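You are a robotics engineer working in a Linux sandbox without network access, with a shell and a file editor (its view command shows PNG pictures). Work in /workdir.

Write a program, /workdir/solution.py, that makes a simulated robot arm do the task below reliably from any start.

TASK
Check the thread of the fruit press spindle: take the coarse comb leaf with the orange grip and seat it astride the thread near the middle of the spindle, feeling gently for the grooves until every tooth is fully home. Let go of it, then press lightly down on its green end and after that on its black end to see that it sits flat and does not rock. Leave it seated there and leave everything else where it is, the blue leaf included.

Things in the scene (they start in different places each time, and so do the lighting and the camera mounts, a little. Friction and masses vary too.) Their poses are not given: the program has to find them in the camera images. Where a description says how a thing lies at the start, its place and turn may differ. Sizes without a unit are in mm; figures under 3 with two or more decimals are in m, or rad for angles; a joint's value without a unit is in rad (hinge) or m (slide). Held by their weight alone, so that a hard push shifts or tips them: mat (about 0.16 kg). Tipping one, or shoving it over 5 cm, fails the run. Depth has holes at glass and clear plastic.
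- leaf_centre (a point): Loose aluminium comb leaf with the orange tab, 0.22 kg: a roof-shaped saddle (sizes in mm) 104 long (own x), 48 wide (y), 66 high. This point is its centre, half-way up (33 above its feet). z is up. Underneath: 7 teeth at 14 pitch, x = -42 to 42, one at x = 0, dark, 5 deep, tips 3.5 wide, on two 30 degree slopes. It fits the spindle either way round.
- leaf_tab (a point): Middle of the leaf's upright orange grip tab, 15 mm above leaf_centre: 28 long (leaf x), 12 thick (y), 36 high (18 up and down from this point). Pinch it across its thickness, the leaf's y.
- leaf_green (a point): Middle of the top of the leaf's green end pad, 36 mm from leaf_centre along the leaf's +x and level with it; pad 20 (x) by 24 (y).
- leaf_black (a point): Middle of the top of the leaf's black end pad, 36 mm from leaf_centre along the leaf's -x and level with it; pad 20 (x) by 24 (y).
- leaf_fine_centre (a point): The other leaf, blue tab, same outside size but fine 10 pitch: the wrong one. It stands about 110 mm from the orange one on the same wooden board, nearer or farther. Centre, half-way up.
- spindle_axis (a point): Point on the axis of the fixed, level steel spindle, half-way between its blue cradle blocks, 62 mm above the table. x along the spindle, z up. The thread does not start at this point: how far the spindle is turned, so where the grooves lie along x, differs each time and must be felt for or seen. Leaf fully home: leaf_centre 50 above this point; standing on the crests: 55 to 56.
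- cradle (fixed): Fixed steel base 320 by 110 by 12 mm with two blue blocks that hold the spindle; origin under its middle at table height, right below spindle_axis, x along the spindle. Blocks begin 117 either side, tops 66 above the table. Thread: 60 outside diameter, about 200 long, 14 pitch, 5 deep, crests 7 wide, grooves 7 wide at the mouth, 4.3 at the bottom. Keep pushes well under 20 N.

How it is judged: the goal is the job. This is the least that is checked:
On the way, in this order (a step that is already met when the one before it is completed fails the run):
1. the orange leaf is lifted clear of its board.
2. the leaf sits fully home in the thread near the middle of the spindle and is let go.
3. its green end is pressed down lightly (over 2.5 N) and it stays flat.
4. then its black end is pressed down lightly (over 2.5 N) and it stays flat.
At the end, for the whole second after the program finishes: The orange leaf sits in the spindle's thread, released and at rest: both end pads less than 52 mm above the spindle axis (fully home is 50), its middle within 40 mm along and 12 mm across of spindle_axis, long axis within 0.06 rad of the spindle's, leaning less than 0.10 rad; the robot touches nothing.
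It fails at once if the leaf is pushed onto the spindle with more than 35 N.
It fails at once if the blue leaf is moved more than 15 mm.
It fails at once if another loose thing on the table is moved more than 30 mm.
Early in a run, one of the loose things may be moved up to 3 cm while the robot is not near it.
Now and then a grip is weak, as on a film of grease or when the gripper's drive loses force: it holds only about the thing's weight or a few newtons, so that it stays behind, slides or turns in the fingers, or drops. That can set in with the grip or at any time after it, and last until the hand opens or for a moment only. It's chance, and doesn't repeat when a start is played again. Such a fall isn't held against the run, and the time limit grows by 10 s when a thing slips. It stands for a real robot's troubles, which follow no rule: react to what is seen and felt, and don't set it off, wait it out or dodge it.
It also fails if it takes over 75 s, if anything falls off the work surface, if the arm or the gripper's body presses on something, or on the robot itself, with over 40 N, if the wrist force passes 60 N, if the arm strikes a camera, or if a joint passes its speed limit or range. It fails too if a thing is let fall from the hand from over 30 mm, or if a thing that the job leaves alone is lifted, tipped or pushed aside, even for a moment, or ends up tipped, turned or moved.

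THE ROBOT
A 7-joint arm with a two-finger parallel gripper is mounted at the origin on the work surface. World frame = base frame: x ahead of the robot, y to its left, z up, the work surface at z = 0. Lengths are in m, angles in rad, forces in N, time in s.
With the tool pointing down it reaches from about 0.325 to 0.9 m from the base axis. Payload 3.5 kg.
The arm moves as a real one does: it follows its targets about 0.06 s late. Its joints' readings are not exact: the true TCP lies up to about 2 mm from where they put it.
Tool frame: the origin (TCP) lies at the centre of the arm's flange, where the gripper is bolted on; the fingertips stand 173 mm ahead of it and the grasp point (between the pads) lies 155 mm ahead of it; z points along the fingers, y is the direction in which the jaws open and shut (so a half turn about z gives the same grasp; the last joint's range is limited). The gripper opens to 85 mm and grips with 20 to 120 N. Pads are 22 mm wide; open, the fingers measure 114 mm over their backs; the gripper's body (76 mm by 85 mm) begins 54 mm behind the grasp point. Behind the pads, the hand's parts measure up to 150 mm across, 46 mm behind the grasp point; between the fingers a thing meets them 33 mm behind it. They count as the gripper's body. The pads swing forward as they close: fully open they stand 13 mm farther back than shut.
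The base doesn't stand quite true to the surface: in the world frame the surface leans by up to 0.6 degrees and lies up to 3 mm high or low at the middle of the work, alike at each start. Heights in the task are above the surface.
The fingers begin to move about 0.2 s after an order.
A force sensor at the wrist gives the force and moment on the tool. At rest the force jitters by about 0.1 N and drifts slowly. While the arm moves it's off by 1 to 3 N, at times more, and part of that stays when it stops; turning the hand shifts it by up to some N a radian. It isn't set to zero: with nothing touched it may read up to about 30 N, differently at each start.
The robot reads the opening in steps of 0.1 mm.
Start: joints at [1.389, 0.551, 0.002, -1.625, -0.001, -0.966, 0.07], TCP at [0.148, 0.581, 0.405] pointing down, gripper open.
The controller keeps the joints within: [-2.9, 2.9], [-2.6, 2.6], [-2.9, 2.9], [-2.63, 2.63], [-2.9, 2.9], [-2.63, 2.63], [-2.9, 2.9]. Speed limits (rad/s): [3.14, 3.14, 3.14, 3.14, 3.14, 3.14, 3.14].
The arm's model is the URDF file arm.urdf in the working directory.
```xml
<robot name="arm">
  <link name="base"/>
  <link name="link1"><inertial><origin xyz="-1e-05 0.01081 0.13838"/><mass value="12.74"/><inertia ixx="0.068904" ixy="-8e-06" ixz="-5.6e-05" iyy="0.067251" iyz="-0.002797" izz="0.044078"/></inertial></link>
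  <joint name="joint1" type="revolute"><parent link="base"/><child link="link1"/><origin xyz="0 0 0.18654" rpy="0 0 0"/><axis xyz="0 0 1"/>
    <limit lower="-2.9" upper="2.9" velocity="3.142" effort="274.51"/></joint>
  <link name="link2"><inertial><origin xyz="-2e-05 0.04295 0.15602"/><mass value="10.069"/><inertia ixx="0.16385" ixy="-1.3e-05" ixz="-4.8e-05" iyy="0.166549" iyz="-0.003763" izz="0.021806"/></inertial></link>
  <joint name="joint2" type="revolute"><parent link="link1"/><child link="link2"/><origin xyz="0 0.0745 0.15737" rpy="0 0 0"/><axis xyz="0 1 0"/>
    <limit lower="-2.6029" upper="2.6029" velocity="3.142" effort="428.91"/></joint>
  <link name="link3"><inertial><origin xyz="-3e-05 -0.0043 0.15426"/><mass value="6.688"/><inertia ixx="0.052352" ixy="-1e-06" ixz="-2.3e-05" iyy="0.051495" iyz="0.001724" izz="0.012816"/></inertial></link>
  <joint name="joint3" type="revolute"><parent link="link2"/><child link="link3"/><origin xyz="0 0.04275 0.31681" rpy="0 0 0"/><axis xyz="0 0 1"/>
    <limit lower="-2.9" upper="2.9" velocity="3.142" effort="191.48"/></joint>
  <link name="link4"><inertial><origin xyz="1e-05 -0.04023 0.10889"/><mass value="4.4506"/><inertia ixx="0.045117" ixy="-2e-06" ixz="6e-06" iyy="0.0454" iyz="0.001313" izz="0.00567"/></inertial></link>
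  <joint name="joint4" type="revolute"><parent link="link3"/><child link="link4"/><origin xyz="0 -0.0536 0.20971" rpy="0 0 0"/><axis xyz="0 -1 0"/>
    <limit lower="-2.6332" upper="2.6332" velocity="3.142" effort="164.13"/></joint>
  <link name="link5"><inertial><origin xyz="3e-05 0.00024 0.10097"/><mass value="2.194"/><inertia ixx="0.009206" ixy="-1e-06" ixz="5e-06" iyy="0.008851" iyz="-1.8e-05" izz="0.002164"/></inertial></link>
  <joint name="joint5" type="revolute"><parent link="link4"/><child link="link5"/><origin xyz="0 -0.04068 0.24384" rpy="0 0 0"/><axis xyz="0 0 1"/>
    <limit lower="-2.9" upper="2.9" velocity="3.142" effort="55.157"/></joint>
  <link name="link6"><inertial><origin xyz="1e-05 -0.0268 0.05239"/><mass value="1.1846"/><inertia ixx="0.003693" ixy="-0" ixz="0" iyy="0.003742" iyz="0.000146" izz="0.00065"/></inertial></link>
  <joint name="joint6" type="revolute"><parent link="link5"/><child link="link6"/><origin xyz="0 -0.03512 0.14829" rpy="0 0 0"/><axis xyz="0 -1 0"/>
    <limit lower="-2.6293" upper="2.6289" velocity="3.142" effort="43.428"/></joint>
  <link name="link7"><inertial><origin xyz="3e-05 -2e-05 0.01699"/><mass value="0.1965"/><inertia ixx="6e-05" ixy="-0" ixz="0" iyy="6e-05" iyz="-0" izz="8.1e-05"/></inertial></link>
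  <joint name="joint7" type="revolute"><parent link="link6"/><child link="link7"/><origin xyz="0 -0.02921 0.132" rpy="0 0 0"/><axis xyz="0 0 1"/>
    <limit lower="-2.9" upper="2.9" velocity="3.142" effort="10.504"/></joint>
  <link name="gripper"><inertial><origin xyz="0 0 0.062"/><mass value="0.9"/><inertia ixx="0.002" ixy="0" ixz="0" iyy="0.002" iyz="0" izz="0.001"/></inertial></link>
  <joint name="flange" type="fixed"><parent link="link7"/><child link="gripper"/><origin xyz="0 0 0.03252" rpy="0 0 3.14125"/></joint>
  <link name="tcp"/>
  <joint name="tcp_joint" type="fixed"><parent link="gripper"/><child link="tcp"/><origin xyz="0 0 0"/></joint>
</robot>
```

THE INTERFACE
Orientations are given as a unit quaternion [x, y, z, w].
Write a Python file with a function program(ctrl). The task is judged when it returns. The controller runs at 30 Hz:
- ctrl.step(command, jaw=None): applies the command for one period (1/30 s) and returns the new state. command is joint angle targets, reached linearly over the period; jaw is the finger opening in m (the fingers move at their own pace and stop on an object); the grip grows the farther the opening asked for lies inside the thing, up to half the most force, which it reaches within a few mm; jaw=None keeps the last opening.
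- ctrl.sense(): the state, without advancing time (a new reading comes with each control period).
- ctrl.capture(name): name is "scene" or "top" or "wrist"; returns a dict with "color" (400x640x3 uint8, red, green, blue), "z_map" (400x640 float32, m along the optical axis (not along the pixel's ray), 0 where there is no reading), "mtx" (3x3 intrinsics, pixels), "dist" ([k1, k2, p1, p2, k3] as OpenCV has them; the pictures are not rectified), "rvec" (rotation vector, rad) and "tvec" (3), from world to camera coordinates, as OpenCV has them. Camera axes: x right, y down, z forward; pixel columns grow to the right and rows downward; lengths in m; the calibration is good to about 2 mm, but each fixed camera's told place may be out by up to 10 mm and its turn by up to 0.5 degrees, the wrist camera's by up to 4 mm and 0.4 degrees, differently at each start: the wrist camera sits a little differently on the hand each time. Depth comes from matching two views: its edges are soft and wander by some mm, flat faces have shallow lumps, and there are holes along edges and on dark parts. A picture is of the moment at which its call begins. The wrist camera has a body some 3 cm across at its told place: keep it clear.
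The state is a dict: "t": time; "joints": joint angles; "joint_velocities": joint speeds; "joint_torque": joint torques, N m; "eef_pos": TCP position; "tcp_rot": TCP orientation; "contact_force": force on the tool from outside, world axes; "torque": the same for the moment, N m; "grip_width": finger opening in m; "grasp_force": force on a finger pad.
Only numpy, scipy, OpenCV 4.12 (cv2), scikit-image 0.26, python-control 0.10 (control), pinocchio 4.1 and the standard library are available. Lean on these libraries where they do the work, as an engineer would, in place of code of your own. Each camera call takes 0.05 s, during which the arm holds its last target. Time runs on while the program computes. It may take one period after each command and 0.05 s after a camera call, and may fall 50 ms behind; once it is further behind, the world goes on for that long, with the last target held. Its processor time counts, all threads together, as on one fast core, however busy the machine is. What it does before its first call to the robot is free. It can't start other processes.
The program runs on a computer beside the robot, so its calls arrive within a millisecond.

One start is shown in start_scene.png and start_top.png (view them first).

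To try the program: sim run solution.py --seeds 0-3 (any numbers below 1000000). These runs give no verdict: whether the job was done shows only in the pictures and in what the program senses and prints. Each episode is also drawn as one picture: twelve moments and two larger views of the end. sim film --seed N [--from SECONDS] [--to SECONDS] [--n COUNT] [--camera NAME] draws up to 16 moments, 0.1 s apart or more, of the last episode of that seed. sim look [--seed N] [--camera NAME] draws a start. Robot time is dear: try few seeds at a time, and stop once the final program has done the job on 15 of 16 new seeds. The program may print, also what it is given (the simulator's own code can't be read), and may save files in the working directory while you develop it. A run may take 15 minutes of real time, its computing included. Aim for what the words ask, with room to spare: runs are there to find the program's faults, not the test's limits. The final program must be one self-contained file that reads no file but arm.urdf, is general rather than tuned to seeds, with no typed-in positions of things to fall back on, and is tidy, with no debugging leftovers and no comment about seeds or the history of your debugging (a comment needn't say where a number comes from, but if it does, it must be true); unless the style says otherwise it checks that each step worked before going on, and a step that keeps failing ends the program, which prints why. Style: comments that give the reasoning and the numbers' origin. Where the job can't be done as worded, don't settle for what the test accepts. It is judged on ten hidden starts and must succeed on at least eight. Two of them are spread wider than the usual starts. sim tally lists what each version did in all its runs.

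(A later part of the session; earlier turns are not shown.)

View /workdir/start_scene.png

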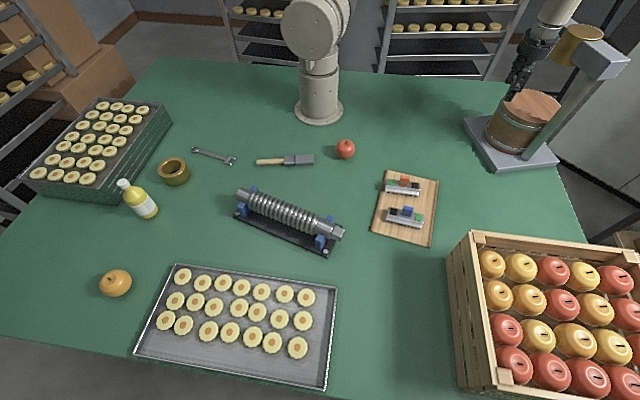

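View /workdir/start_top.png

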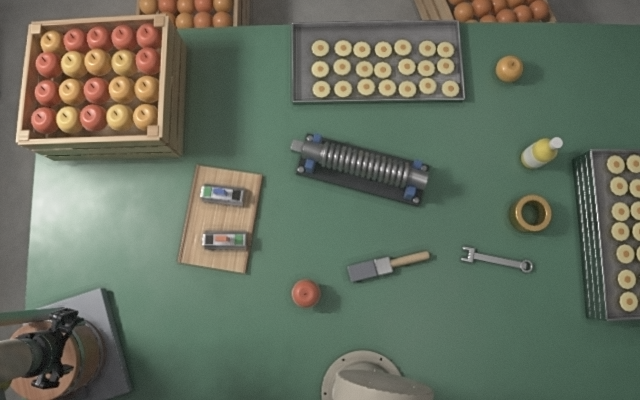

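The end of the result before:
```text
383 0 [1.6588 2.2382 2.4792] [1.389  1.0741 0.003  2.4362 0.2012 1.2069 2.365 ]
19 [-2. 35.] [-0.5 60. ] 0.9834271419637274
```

```bash
cd /workdir; md5sum solution.py; sim run solution.py --seeds 2000-2007 | grep -v -e 'thread meas'
```

```text
747f86a24c265814be73e6fcf429b14f  solution.py
seed 2000: ran (31.74 s, 0.41 s of it while the program computed)
  peaks (forces smoothed over 0.04 s; joint_speed as a share of its limit): {'wrist_N': 6.03, 'joint_speed': 0.47}
  printed:
    [  8.8 s] leaf lifted
    [ 17.4 s] leaf bears -0.2 mm from home
    [ 19.2 s] pads 49.9 and 49.9 mm above the axis, skew 0.006, lean 0.002 rad
    [ 24.2 s] green end pressed with 5.9 N, gave 0.10 mm
    [ 29.2 s] black end pressed with 5.9 N, gave 0.08 mm
    [ 30.3 s] pads 49.9 and 49.9 mm above the axis, skew 0.004, lean 0.001 rad
    [ 30.3 s] done: the leaf sits flat in the thread
seed 2001: ran (34.47 s, 0.43 s of it while the program computed)
  peaks (forces smoothed over 0.04 s; joint_speed as a share of its limit): {'wrist_N': 6.17, 'joint_speed': 0.62}
  printed:
    [ 10.1 s] leaf lifted
    [ 20.2 s] leaf bears -0.1 mm from home
    [ 22.0 s] pads 49.9 and 50.0 mm above the axis, skew 0.005, lean 0.005 rad
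    [ 27.0 s] green end pressed with 5.9 N, gave 0.10 mm
    [ 31.9 s] black end pressed with 5.9 N, gave 0.08 mm
    [ 33.0 s] pads 49.9 and 50.0 mm above the axis, skew 0.001, lean 0.000 rad
    [ 33.0 s] done: the leaf sits flat in the thread
seed 2002: ran (31.34 s, 0.41 s of it while the program computed)
  peaks (forces smoothed over 0.04 s; joint_speed as a share of its limit): {'wrist_N': 6.3, 'joint_speed': 0.46}
  printed:
    [  8.5 s] leaf lifted
    [ 17.3 s] leaf bears -0.2 mm from home
    [ 19.1 s] pads 49.9 and 49.8 mm above the axis, skew 0.000, lean 0.006 rad
    [ 23.9 s] green end pressed with 5.7 N, gave 0.07 mm
    [ 28.8 s] black end pressed with 6.0 N, gave 0.06 mm
    [ 29.9 s] pads 49.9 and 49.8 mm above the axis, skew 0.001, lean 0.009 rad
    [ 29.9 s] done: the leaf sits flat in the thread
seed 2003: ran (37.45 s, 0.62 s of it while the program computed)
  peaks (forces smoothed over 0.04 s; joint_speed as a share of its limit): {'wrist_N': 5.66, 'joint_speed': 0.64}
  printed:
    [  9.9 s] the grip was too weak to lift the leaf safely
    [ 14.4 s] leaf lifted
    [ 23.4 s] leaf bears -0.2 mm from home
    [ 25.2 s] pads 49.9 and 49.8 mm above the axis, skew 0.002, lean 0.006 rad
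    [ 30.1 s] green end pressed with 5.9 N, gave 0.05 mm
    [ 34.9 s] black end pressed with 5.7 N, gave 0.07 mm
    [ 36.0 s] pads 49.8 and 49.9 mm above the axis, skew 0.001, lean 0.003 rad
    [ 36.0 s] done: the leaf sits flat in the thread
seed 2004: ran (32.9 s, 0.37 s of it while the program computed)
  peaks (forces smoothed over 0.04 s; joint_speed as a share of its limit): {'wrist_N': 6.02, 'joint_speed': 0.61}
  printed:
    [  9.4 s] leaf lifted
    [ 19.0 s] leaf bears +0.0 mm from home
    [ 20.8 s] pads 50.0 and 50.0 mm above the axis, skew 0.005, lean 0.001 rad
    [ 25.6 s] green end pressed with 5.8 N, gave 0.08 mm
    [ 30.4 s] black end pressed with 5.5 N, gave 0.06 mm
    [ 31.5 s] pads 50.0 and 50.0 mm above the axis, skew 0.005, lean 0.001 rad
    [ 31.5 s] done: the leaf sits flat in the thread
seed 2005: ran (32.36 s, 0.46 s of it while the program computed)
  peaks (forces smoothed over 0.04 s; joint_speed as a share of its limit): {'wrist_N': 6.23, 'joint_speed': 0.73}
  printed:
    [  9.0 s] leaf lifted
    [ 17.9 s] leaf bears -0.2 mm from home
    [ 19.7 s] pads 49.9 and 49.9 mm above the axis, skew 0.001, lean 0.009 rad
    [ 24.8 s] green end pressed with 5.8 N, gave 0.09 mm
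    [ 29.8 s] black end pressed with 6.0 N, gave 0.08 mm
    [ 30.9 s] pads 49.9 and 49.9 mm above the axis, skew 0.001, lean 0.007 rad
    [ 30.9 s] done: the leaf sits flat in the thread
seed 2006: ran (31.77 s, 0.44 s of it while the program computed)
  peaks (forces smoothed over 0.04 s; joint_speed as a share of its limit): {'wrist_N': 6.13, 'joint_speed': 0.5}
  printed:
    [  8.9 s] leaf lifted
    [ 17.6 s] leaf bears -0.3 mm from home
    [ 19.4 s] pads 49.8 and 49.7 mm above the axis, skew 0.002, lean 0.008 rad
    [ 24.4 s] green end pressed with 5.8 N, gave 0.09 mm
    [ 29.2 s] black end pressed with 5.9 N, gave 0.09 mm
    [ 30.3 s] pads 49.9 and 49.8 mm above the axis, skew 0.000, lean 0.002 rad
    [ 30.3 s] done: the leaf sits flat in the thread
seed 2007: ran (33.84 s, 0.51 s of it while the program computed)
  peaks (forces smoothed over 0.04 s; joint_speed as a share of its limit): {'wrist_N': 6.21, 'joint_speed': 0.62}
  printed:
    [  9.9 s] leaf lifted
    [ 19.9 s] leaf bears -0.1 mm from home
    [ 21.7 s] pads 50.0 and 50.0 mm above the axis, skew 0.000, lean 0.002 rad
    [ 26.5 s] green end pressed with 5.4 N, gave 0.08 mm
    [ 31.3 s] black end pressed with 5.6 N, gave 0.06 mm
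    [ 32.4 s] pads 50.0 and 49.9 mm above the axis, skew 0.002, lean 0.002 rad
    [ 32.4 s] done: the leaf sits flat in the thread
seed 2000 drawn, picture: /workdir/pics/film_87_2000.png
seed 2001 drawn, picture: /workdir/pics/film_87_2001.png
seed 2002 drawn, picture: /workdir/pics/film_87_2002.png
seed 2003 drawn, picture: /workdir/pics/film_87_2003.png
seed 2004 drawn, picture: /workdir/pics/film_87_2004.png
seed 2005 drawn, picture: /workdir/pics/film_87_2005.png
seed 2006 drawn, picture: /workdir/pics/film_87_2006.png
seed 2007 drawn, picture: /workdir/pics/film_87_2007.png
8 run
```

```bash
cd /workdir; sim run solution.py --seeds 2008-2015 | grep -v -e 'thread meas' | tee dev/last.txt; python3 - <<'E'
import cv2,glob,numpy as np
T=[]
for s in range(2000,2016):
    im=cv2.imread(sorted(glob.glob(f'pics/film_*_{s}.png'))[-1])
    t=np.hstack([im[40:200,40:280],im[490:650,940:1180],cv2.resize(im[780:1060,190:410],(126,160))]);cv2.putText(t,str(s),(2,150),0,.5,(0,255,255));T.append(t)
cv2.imwrite('dev/o.png',np.vstack([np.hstack(T[i:i+2]) for i in range(0,16,2)]))
E
sim tally | tail -25
```

View /workdir/dev/o.png

```text
seed 2008: ran (33.81 s, 0.54 s of it while the program computed)
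  peaks (forces smoothed over 0.04 s; joint_speed as a share of its limit): {'wrist_N': 6.13, 'joint_speed': 0.47}
  printed:
    [  9.7 s] leaf lifted
    [ 19.4 s] leaf bears -0.1 mm from home
    [ 21.2 s] pads 49.9 and 49.9 mm above the axis, skew 0.003, lean 0.001 rad
    [ 26.2 s] green end pressed with 6.0 N, gave 0.09 mm
    [ 31.2 s] black end pressed with 6.2 N, gave 0.09 mm
    [ 32.3 s] pads 50.0 and 50.0 mm above the axis, skew 0.003, lean 0.011 rad
    [ 32.3 s] done: the leaf sits flat in the thread
seed 2009: ran (33.87 s, 0.53 s of it while the program computed)
  peaks (forces smoothed over 0.04 s; joint_speed as a share of its limit): {'wrist_N': 6.48, 'joint_speed': 0.58}
  printed:
    [  9.8 s] leaf lifted
    [ 19.8 s] leaf bears -0.3 mm from home
    [ 21.6 s] pads 50.0 and 49.7 mm above the axis, skew 0.004, lean 0.012 rad
    [ 26.4 s] green end pressed with 6.1 N, gave 0.07 mm
    [ 31.3 s] black end pressed with 5.4 N, gave 0.08 mm
    [ 32.4 s] pads 50.0 and 49.8 mm above the axis, skew 0.001, lean 0.008 rad
    [ 32.4 s] done: the leaf sits flat in the thread
seed 2010: ran (31.69 s, 0.46 s of it while the program computed)
  peaks (forces smoothed over 0.04 s; joint_speed as a share of its limit): {'wrist_N': 6.06, 'joint_speed': 0.44}
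  printed:
    [  8.8 s] leaf lifted
    [ 17.6 s] leaf bears -0.1 mm from home
    [ 19.4 s] pads 49.9 and 49.9 mm above the axis, skew 0.003, lean 0.005 rad
    [ 24.3 s] green end pressed with 5.8 N, gave 0.08 mm
    [ 29.1 s] black end pressed with 6.0 N, gave 0.08 mm
    [ 30.2 s] pads 49.9 and 50.0 mm above the axis, skew 0.003, lean 0.009 rad
    [ 30.2 s] done: the leaf sits flat in the thread
seed 2011: ran (31.98 s, 0.48 s of it while the program computed)
  peaks (forces smoothed over 0.04 s; joint_speed as a share of its limit): {'wrist_N': 5.91, 'joint_speed': 0.47}
  printed:
    [  8.8 s] leaf lifted
    [ 17.6 s] leaf bears -0.4 mm from home
    [ 19.4 s] pads 49.9 and 49.7 mm above the axis, skew 0.001, lean 0.003 rad
    [ 24.4 s] green end pressed with 5.6 N, gave 0.06 mm
    [ 29.4 s] black end pressed with 5.7 N, gave 0.08 mm
    [ 30.5 s] pads 49.9 and 49.8 mm above the axis, skew 0.000, lean 0.003 rad
    [ 30.5 s] done: the leaf sits flat in the thread
seed 2012: ran (34.18 s, 0.51 s of it while the program computed)
  peaks (forces smoothed over 0.04 s; joint_speed as a share of its limit): {'wrist_N': 6.04, 'joint_speed': 0.51}
  printed:
    [  9.9 s] leaf lifted
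    [ 19.8 s] leaf bears -0.2 mm from home
    [ 21.6 s] pads 49.9 and 49.8 mm above the axis, skew 0.001, lean 0.002 rad
    [ 26.6 s] green end pressed with 6.0 N, gave 0.09 mm
    [ 31.6 s] black end pressed with 5.9 N, gave 0.08 mm
    [ 32.7 s] pads 49.8 and 49.7 mm above the axis, skew 0.002, lean 0.004 rad
    [ 32.7 s] done: the leaf sits flat in the thread
seed 2013: ran (32.94 s, 0.41 s of it while the program computed)
  peaks (forces smoothed over 0.04 s; joint_speed as a share of its limit): {'wrist_N': 6.05, 'joint_speed': 0.64}
  printed:
    [  9.9 s] leaf lifted
    [ 18.8 s] leaf bears -0.1 mm from home
    [ 20.6 s] pads 49.9 and 49.9 mm above the axis, skew 0.004, lean 0.010 rad
    [ 25.4 s] green end pressed with 6.0 N, gave 0.07 mm
    [ 30.4 s] black end pressed with 5.8 N, gave 0.09 mm
    [ 31.5 s] pads 49.9 and 49.8 mm above the axis, skew 0.005, lean 0.003 rad
    [ 31.5 s] done: the leaf sits flat in the thread
seed 2014: ran (31.39 s, 0.49 s of it while the program computed)
  peaks (forces smoothed over 0.04 s; joint_speed as a share of its limit): {'wrist_N': 6.22, 'joint_speed': 0.5}
  printed:
    [  8.7 s] leaf lifted
    [ 17.5 s] leaf bears -0.1 mm from home
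    [ 19.3 s] pads 49.9 and 50.0 mm above the axis, skew 0.004, lean 0.008 rad
    [ 24.0 s] green end pressed with 5.9 N, gave 0.07 mm
    [ 28.8 s] black end pressed with 5.4 N, gave 0.06 mm
    [ 29.9 s] pads 49.9 and 49.9 mm above the axis, skew 0.005, lean 0.006 rad
    [ 29.9 s] done: the leaf sits flat in the thread
seed 2015: ran (33.65 s, 0.48 s of it while the program computed)
  peaks (forces smoothed over 0.04 s; joint_speed as a share of its limit): {'wrist_N': 6.25, 'joint_speed': 0.62}
  printed:
    [  9.7 s] leaf lifted
    [ 19.2 s] leaf bears -0.3 mm from home
    [ 21.0 s] pads 49.8 and 49.7 mm above the axis, skew 0.003, lean 0.003 rad
    [ 26.1 s] green end pressed with 5.9 N, gave 0.08 mm
    [ 31.1 s] black end pressed with 6.2 N, gave 0.10 mm
    [ 32.2 s] pads 49.9 and 49.8 mm above the axis, skew 0.002, lean 0.002 rad
    [ 32.2 s] done: the leaf sits flat in the thread
seed 2008 drawn, picture: /workdir/pics/film_95_2008.png
seed 2009 drawn, picture: /workdir/pics/film_95_2009.png
seed 2010 drawn, picture: /workdir/pics/film_95_2010.png
seed 2011 drawn, picture: /workdir/pics/film_95_2011.png
seed 2012 drawn, picture: /workdir/pics/film_95_2012.png
seed 2013 drawn, picture: /workdir/pics/film_95_2013.png
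seed 2014 drawn, picture: /workdir/pics/film_95_2014.png
seed 2015 drawn, picture: /workdir/pics/film_95_2015.png
8 run
versions 1-2: 6 runs
version 3, dev/run.py: 2 runs, on seeds 0-1; peak wrist force 1 N, highest fall 0 mm, largest shift of a thing to be left alone 0 mm
version 4, dev/run.py: 2 runs, on seeds 0-1; peak wrist force 6 N, highest fall 0 mm, largest shift of a thing to be left alone 0 mm
version 5, dev/run.py: 8 runs, on seeds 2-9; peak wrist force 8 N, highest fall 0 mm, largest shift of a thing to be left alone 0 mm
version 6, dev/run.py: 8 runs, on seeds 10-17; peak wrist force 6 N, highest fall 0 mm, largest shift of a thing to be left alone 0 mm
version 7, dev/run.py: 4 runs, on seeds 10-13; peak wrist force 6 N, highest fall 91 mm, largest shift of a thing to be left alone 15 mm
version 8, dev/run.py: 1 runs, on seeds 11; peak wrist force 3 N, highest fall 36 mm, largest shift of a thing to be left alone 0 mm
version 9, dev/run.py: 4 runs, on seeds 11-14; peak wrist force 6 N, highest fall 76 mm, largest shift of a thing to be left alone 8 mm
version 10, dev/run.py: 3 runs, on seeds 18-20; peak wrist force 6 N, highest fall 0 mm, largest shift of a thing to be left alone 0 mm
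version 11, dev/grab.py: 36 runs, on seeds 100-135; peak wrist force 0 N, highest fall 0 mm, largest shift of a thing to be left alone 0 mm
version 12, dev/run.py: 3 runs, on seeds 21-23; peak wrist force 16 N, highest fall 35 mm, largest shift of a thing to be left alone 0 mm
version 13, dev/run.py: 2 runs, on seeds 23-24; peak wrist force 8 N, highest fall 18 mm, largest shift of a thing to be left alone 0 mm
version 14, solution.py as it stands: 16 runs, on seeds 2000-2015; peak wrist force 6 N, highest fall 0 mm, largest shift of a thing to be left alone 0 mm
```

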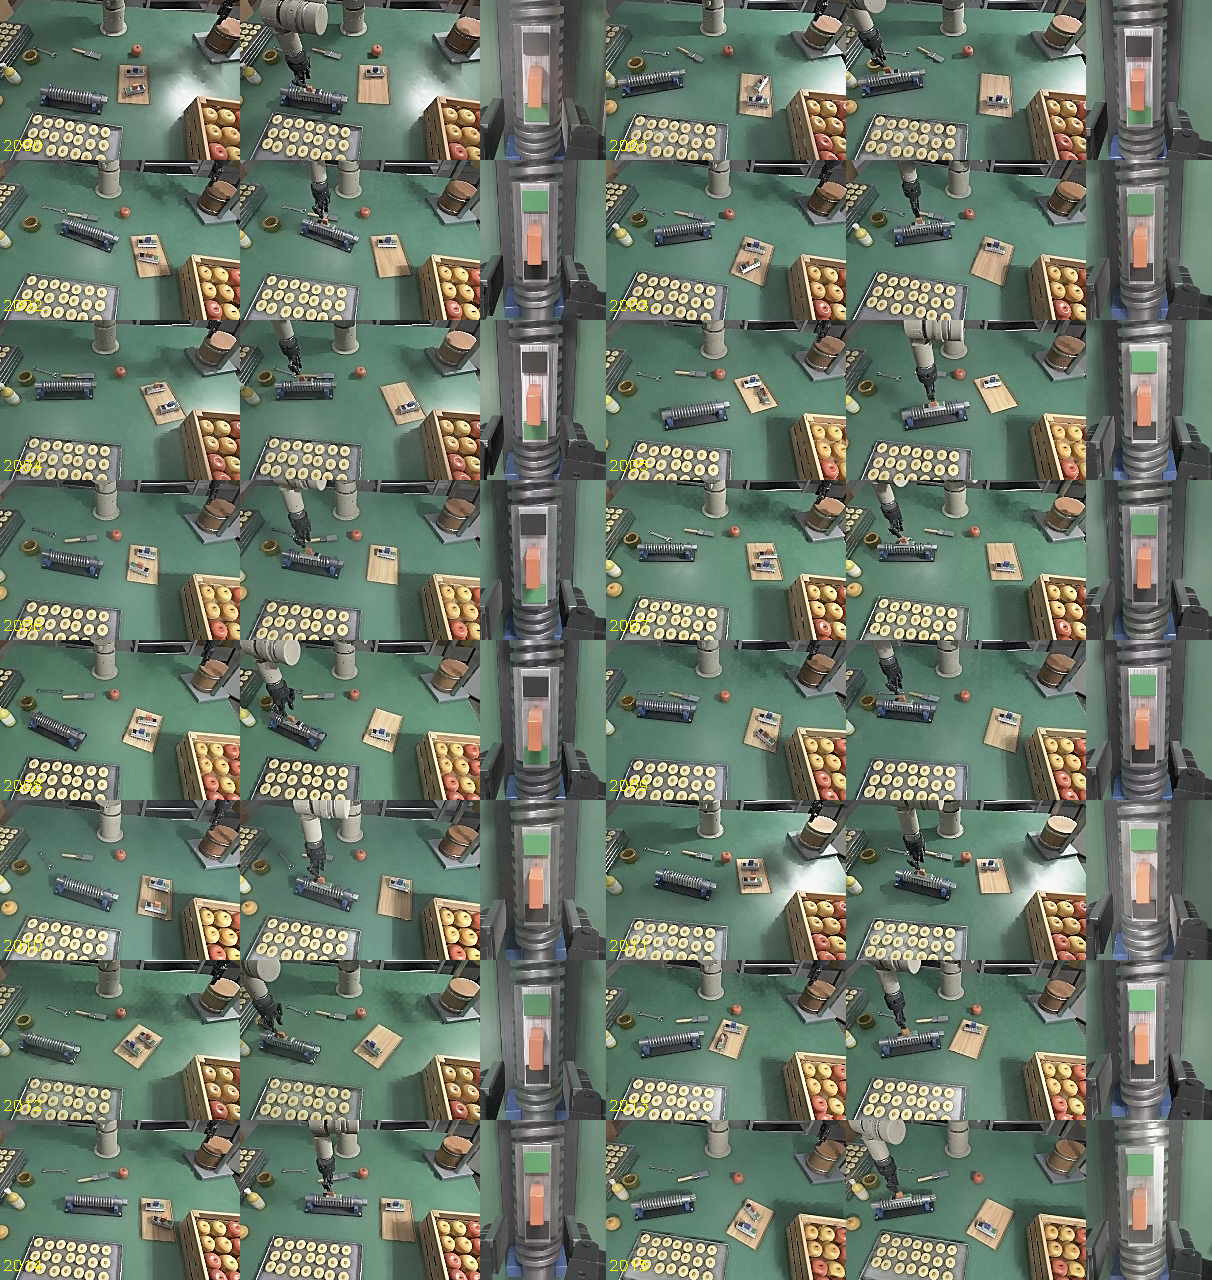

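```bash
cd /workdir; a=$(sim film --seed 2008 --from 22.5 --to 31 --n 8 --camera wrist | awk '{print $2}'); b=$(sim film --seed 2014 --from 20.4 --to 28.6 --n 8 --camera wrist | awk '{print $2}'); python3 -c "
import cv2,numpy as np;cv2.imwrite('dev/o.png',np.vstack([cv2.imread('$a'),cv2.imread('$b')]))"; md5sum solution.py; grep -n -i -e seed -e LOG -e 'print(' -e 'open(' solution.py
```

View /workdir/dev/o.png

```text
747f86a24c265814be73e6fcf429b14f  solution.py
123:        step = cv2.morphologyEx(depth, cv2.MORPH_GRADIENT, np.ones((3, 3), np.uint8))
439:            error = pin.log6(self.data.oMf[self.tcp].actInv(pose)).vector
485:        lean = pin.log3(start.rotation.T @ pin.exp3(-spin * UP) @ goal.rotation)
583:        print(f"[{self.arm.state['t']:5.1f} s] {text}")
```

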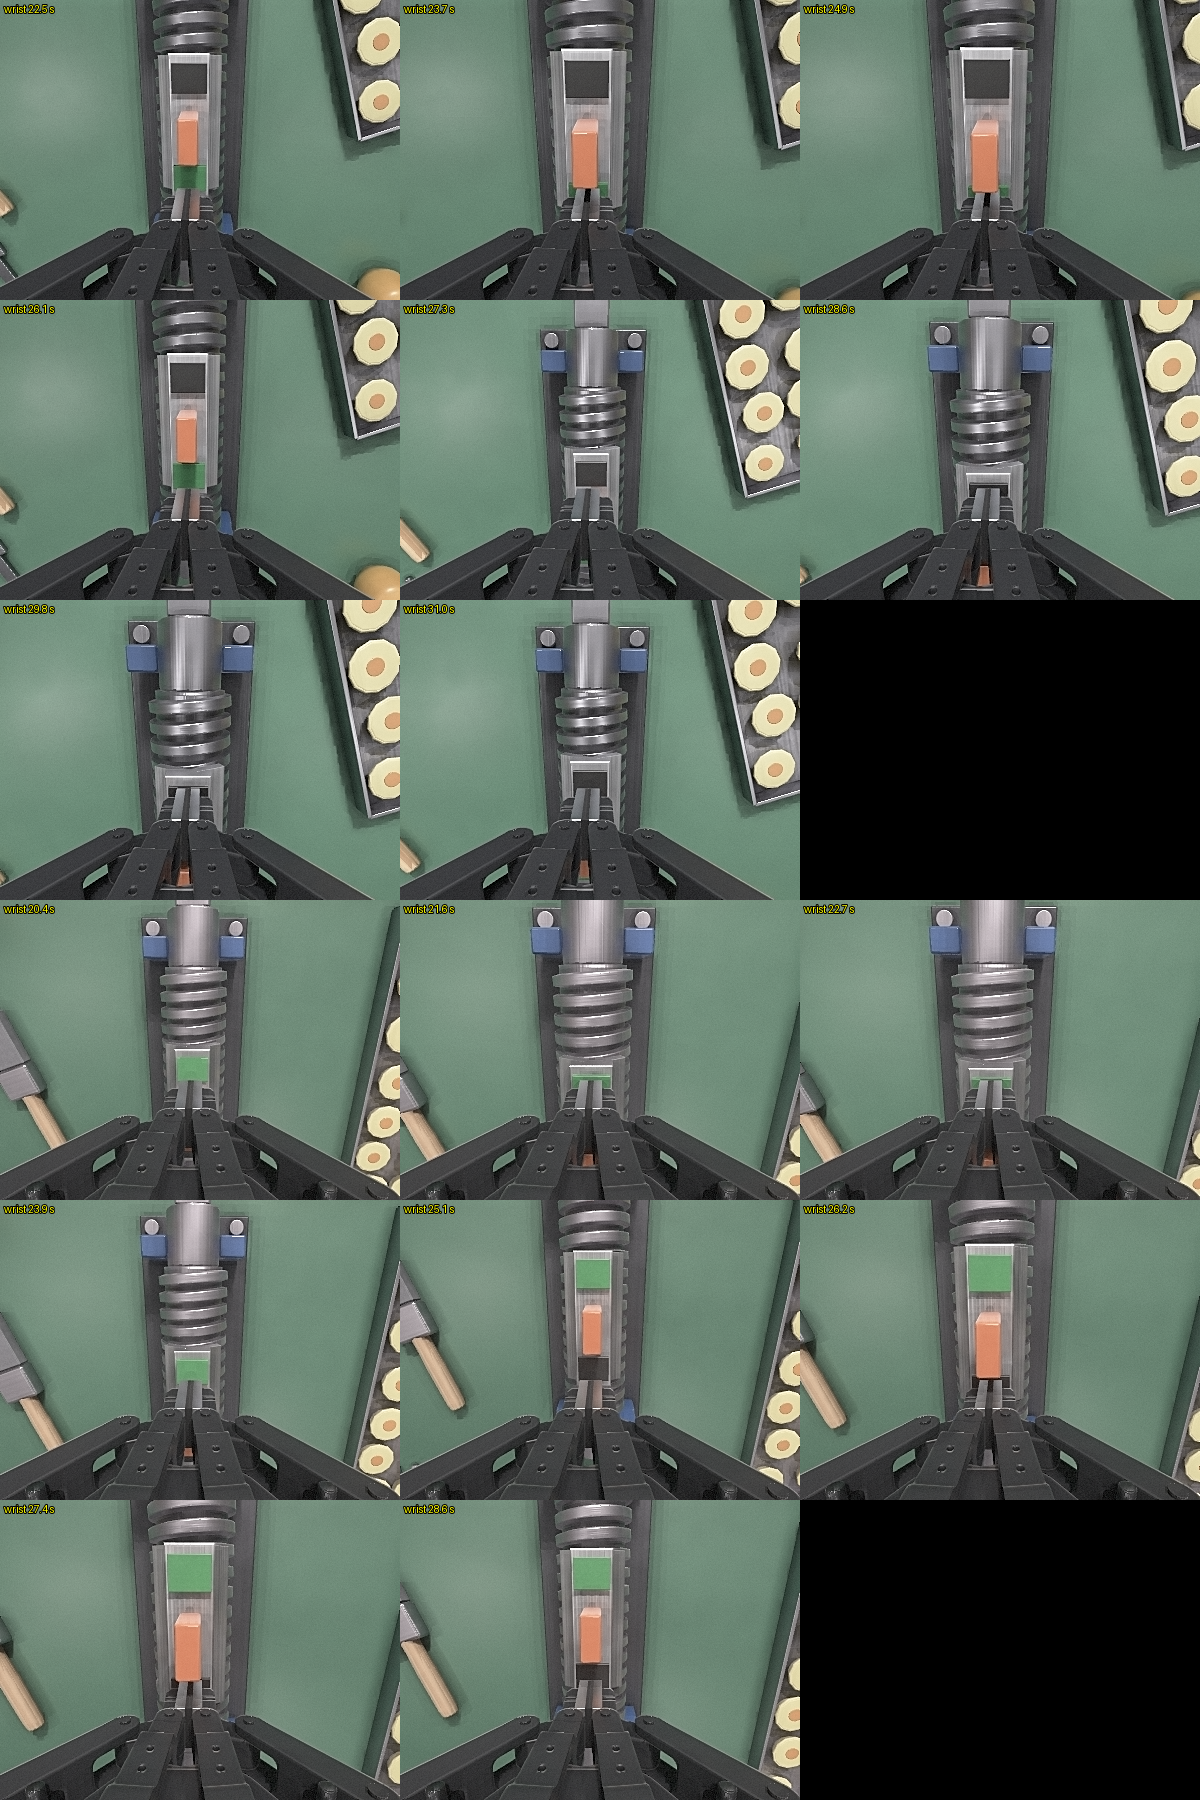

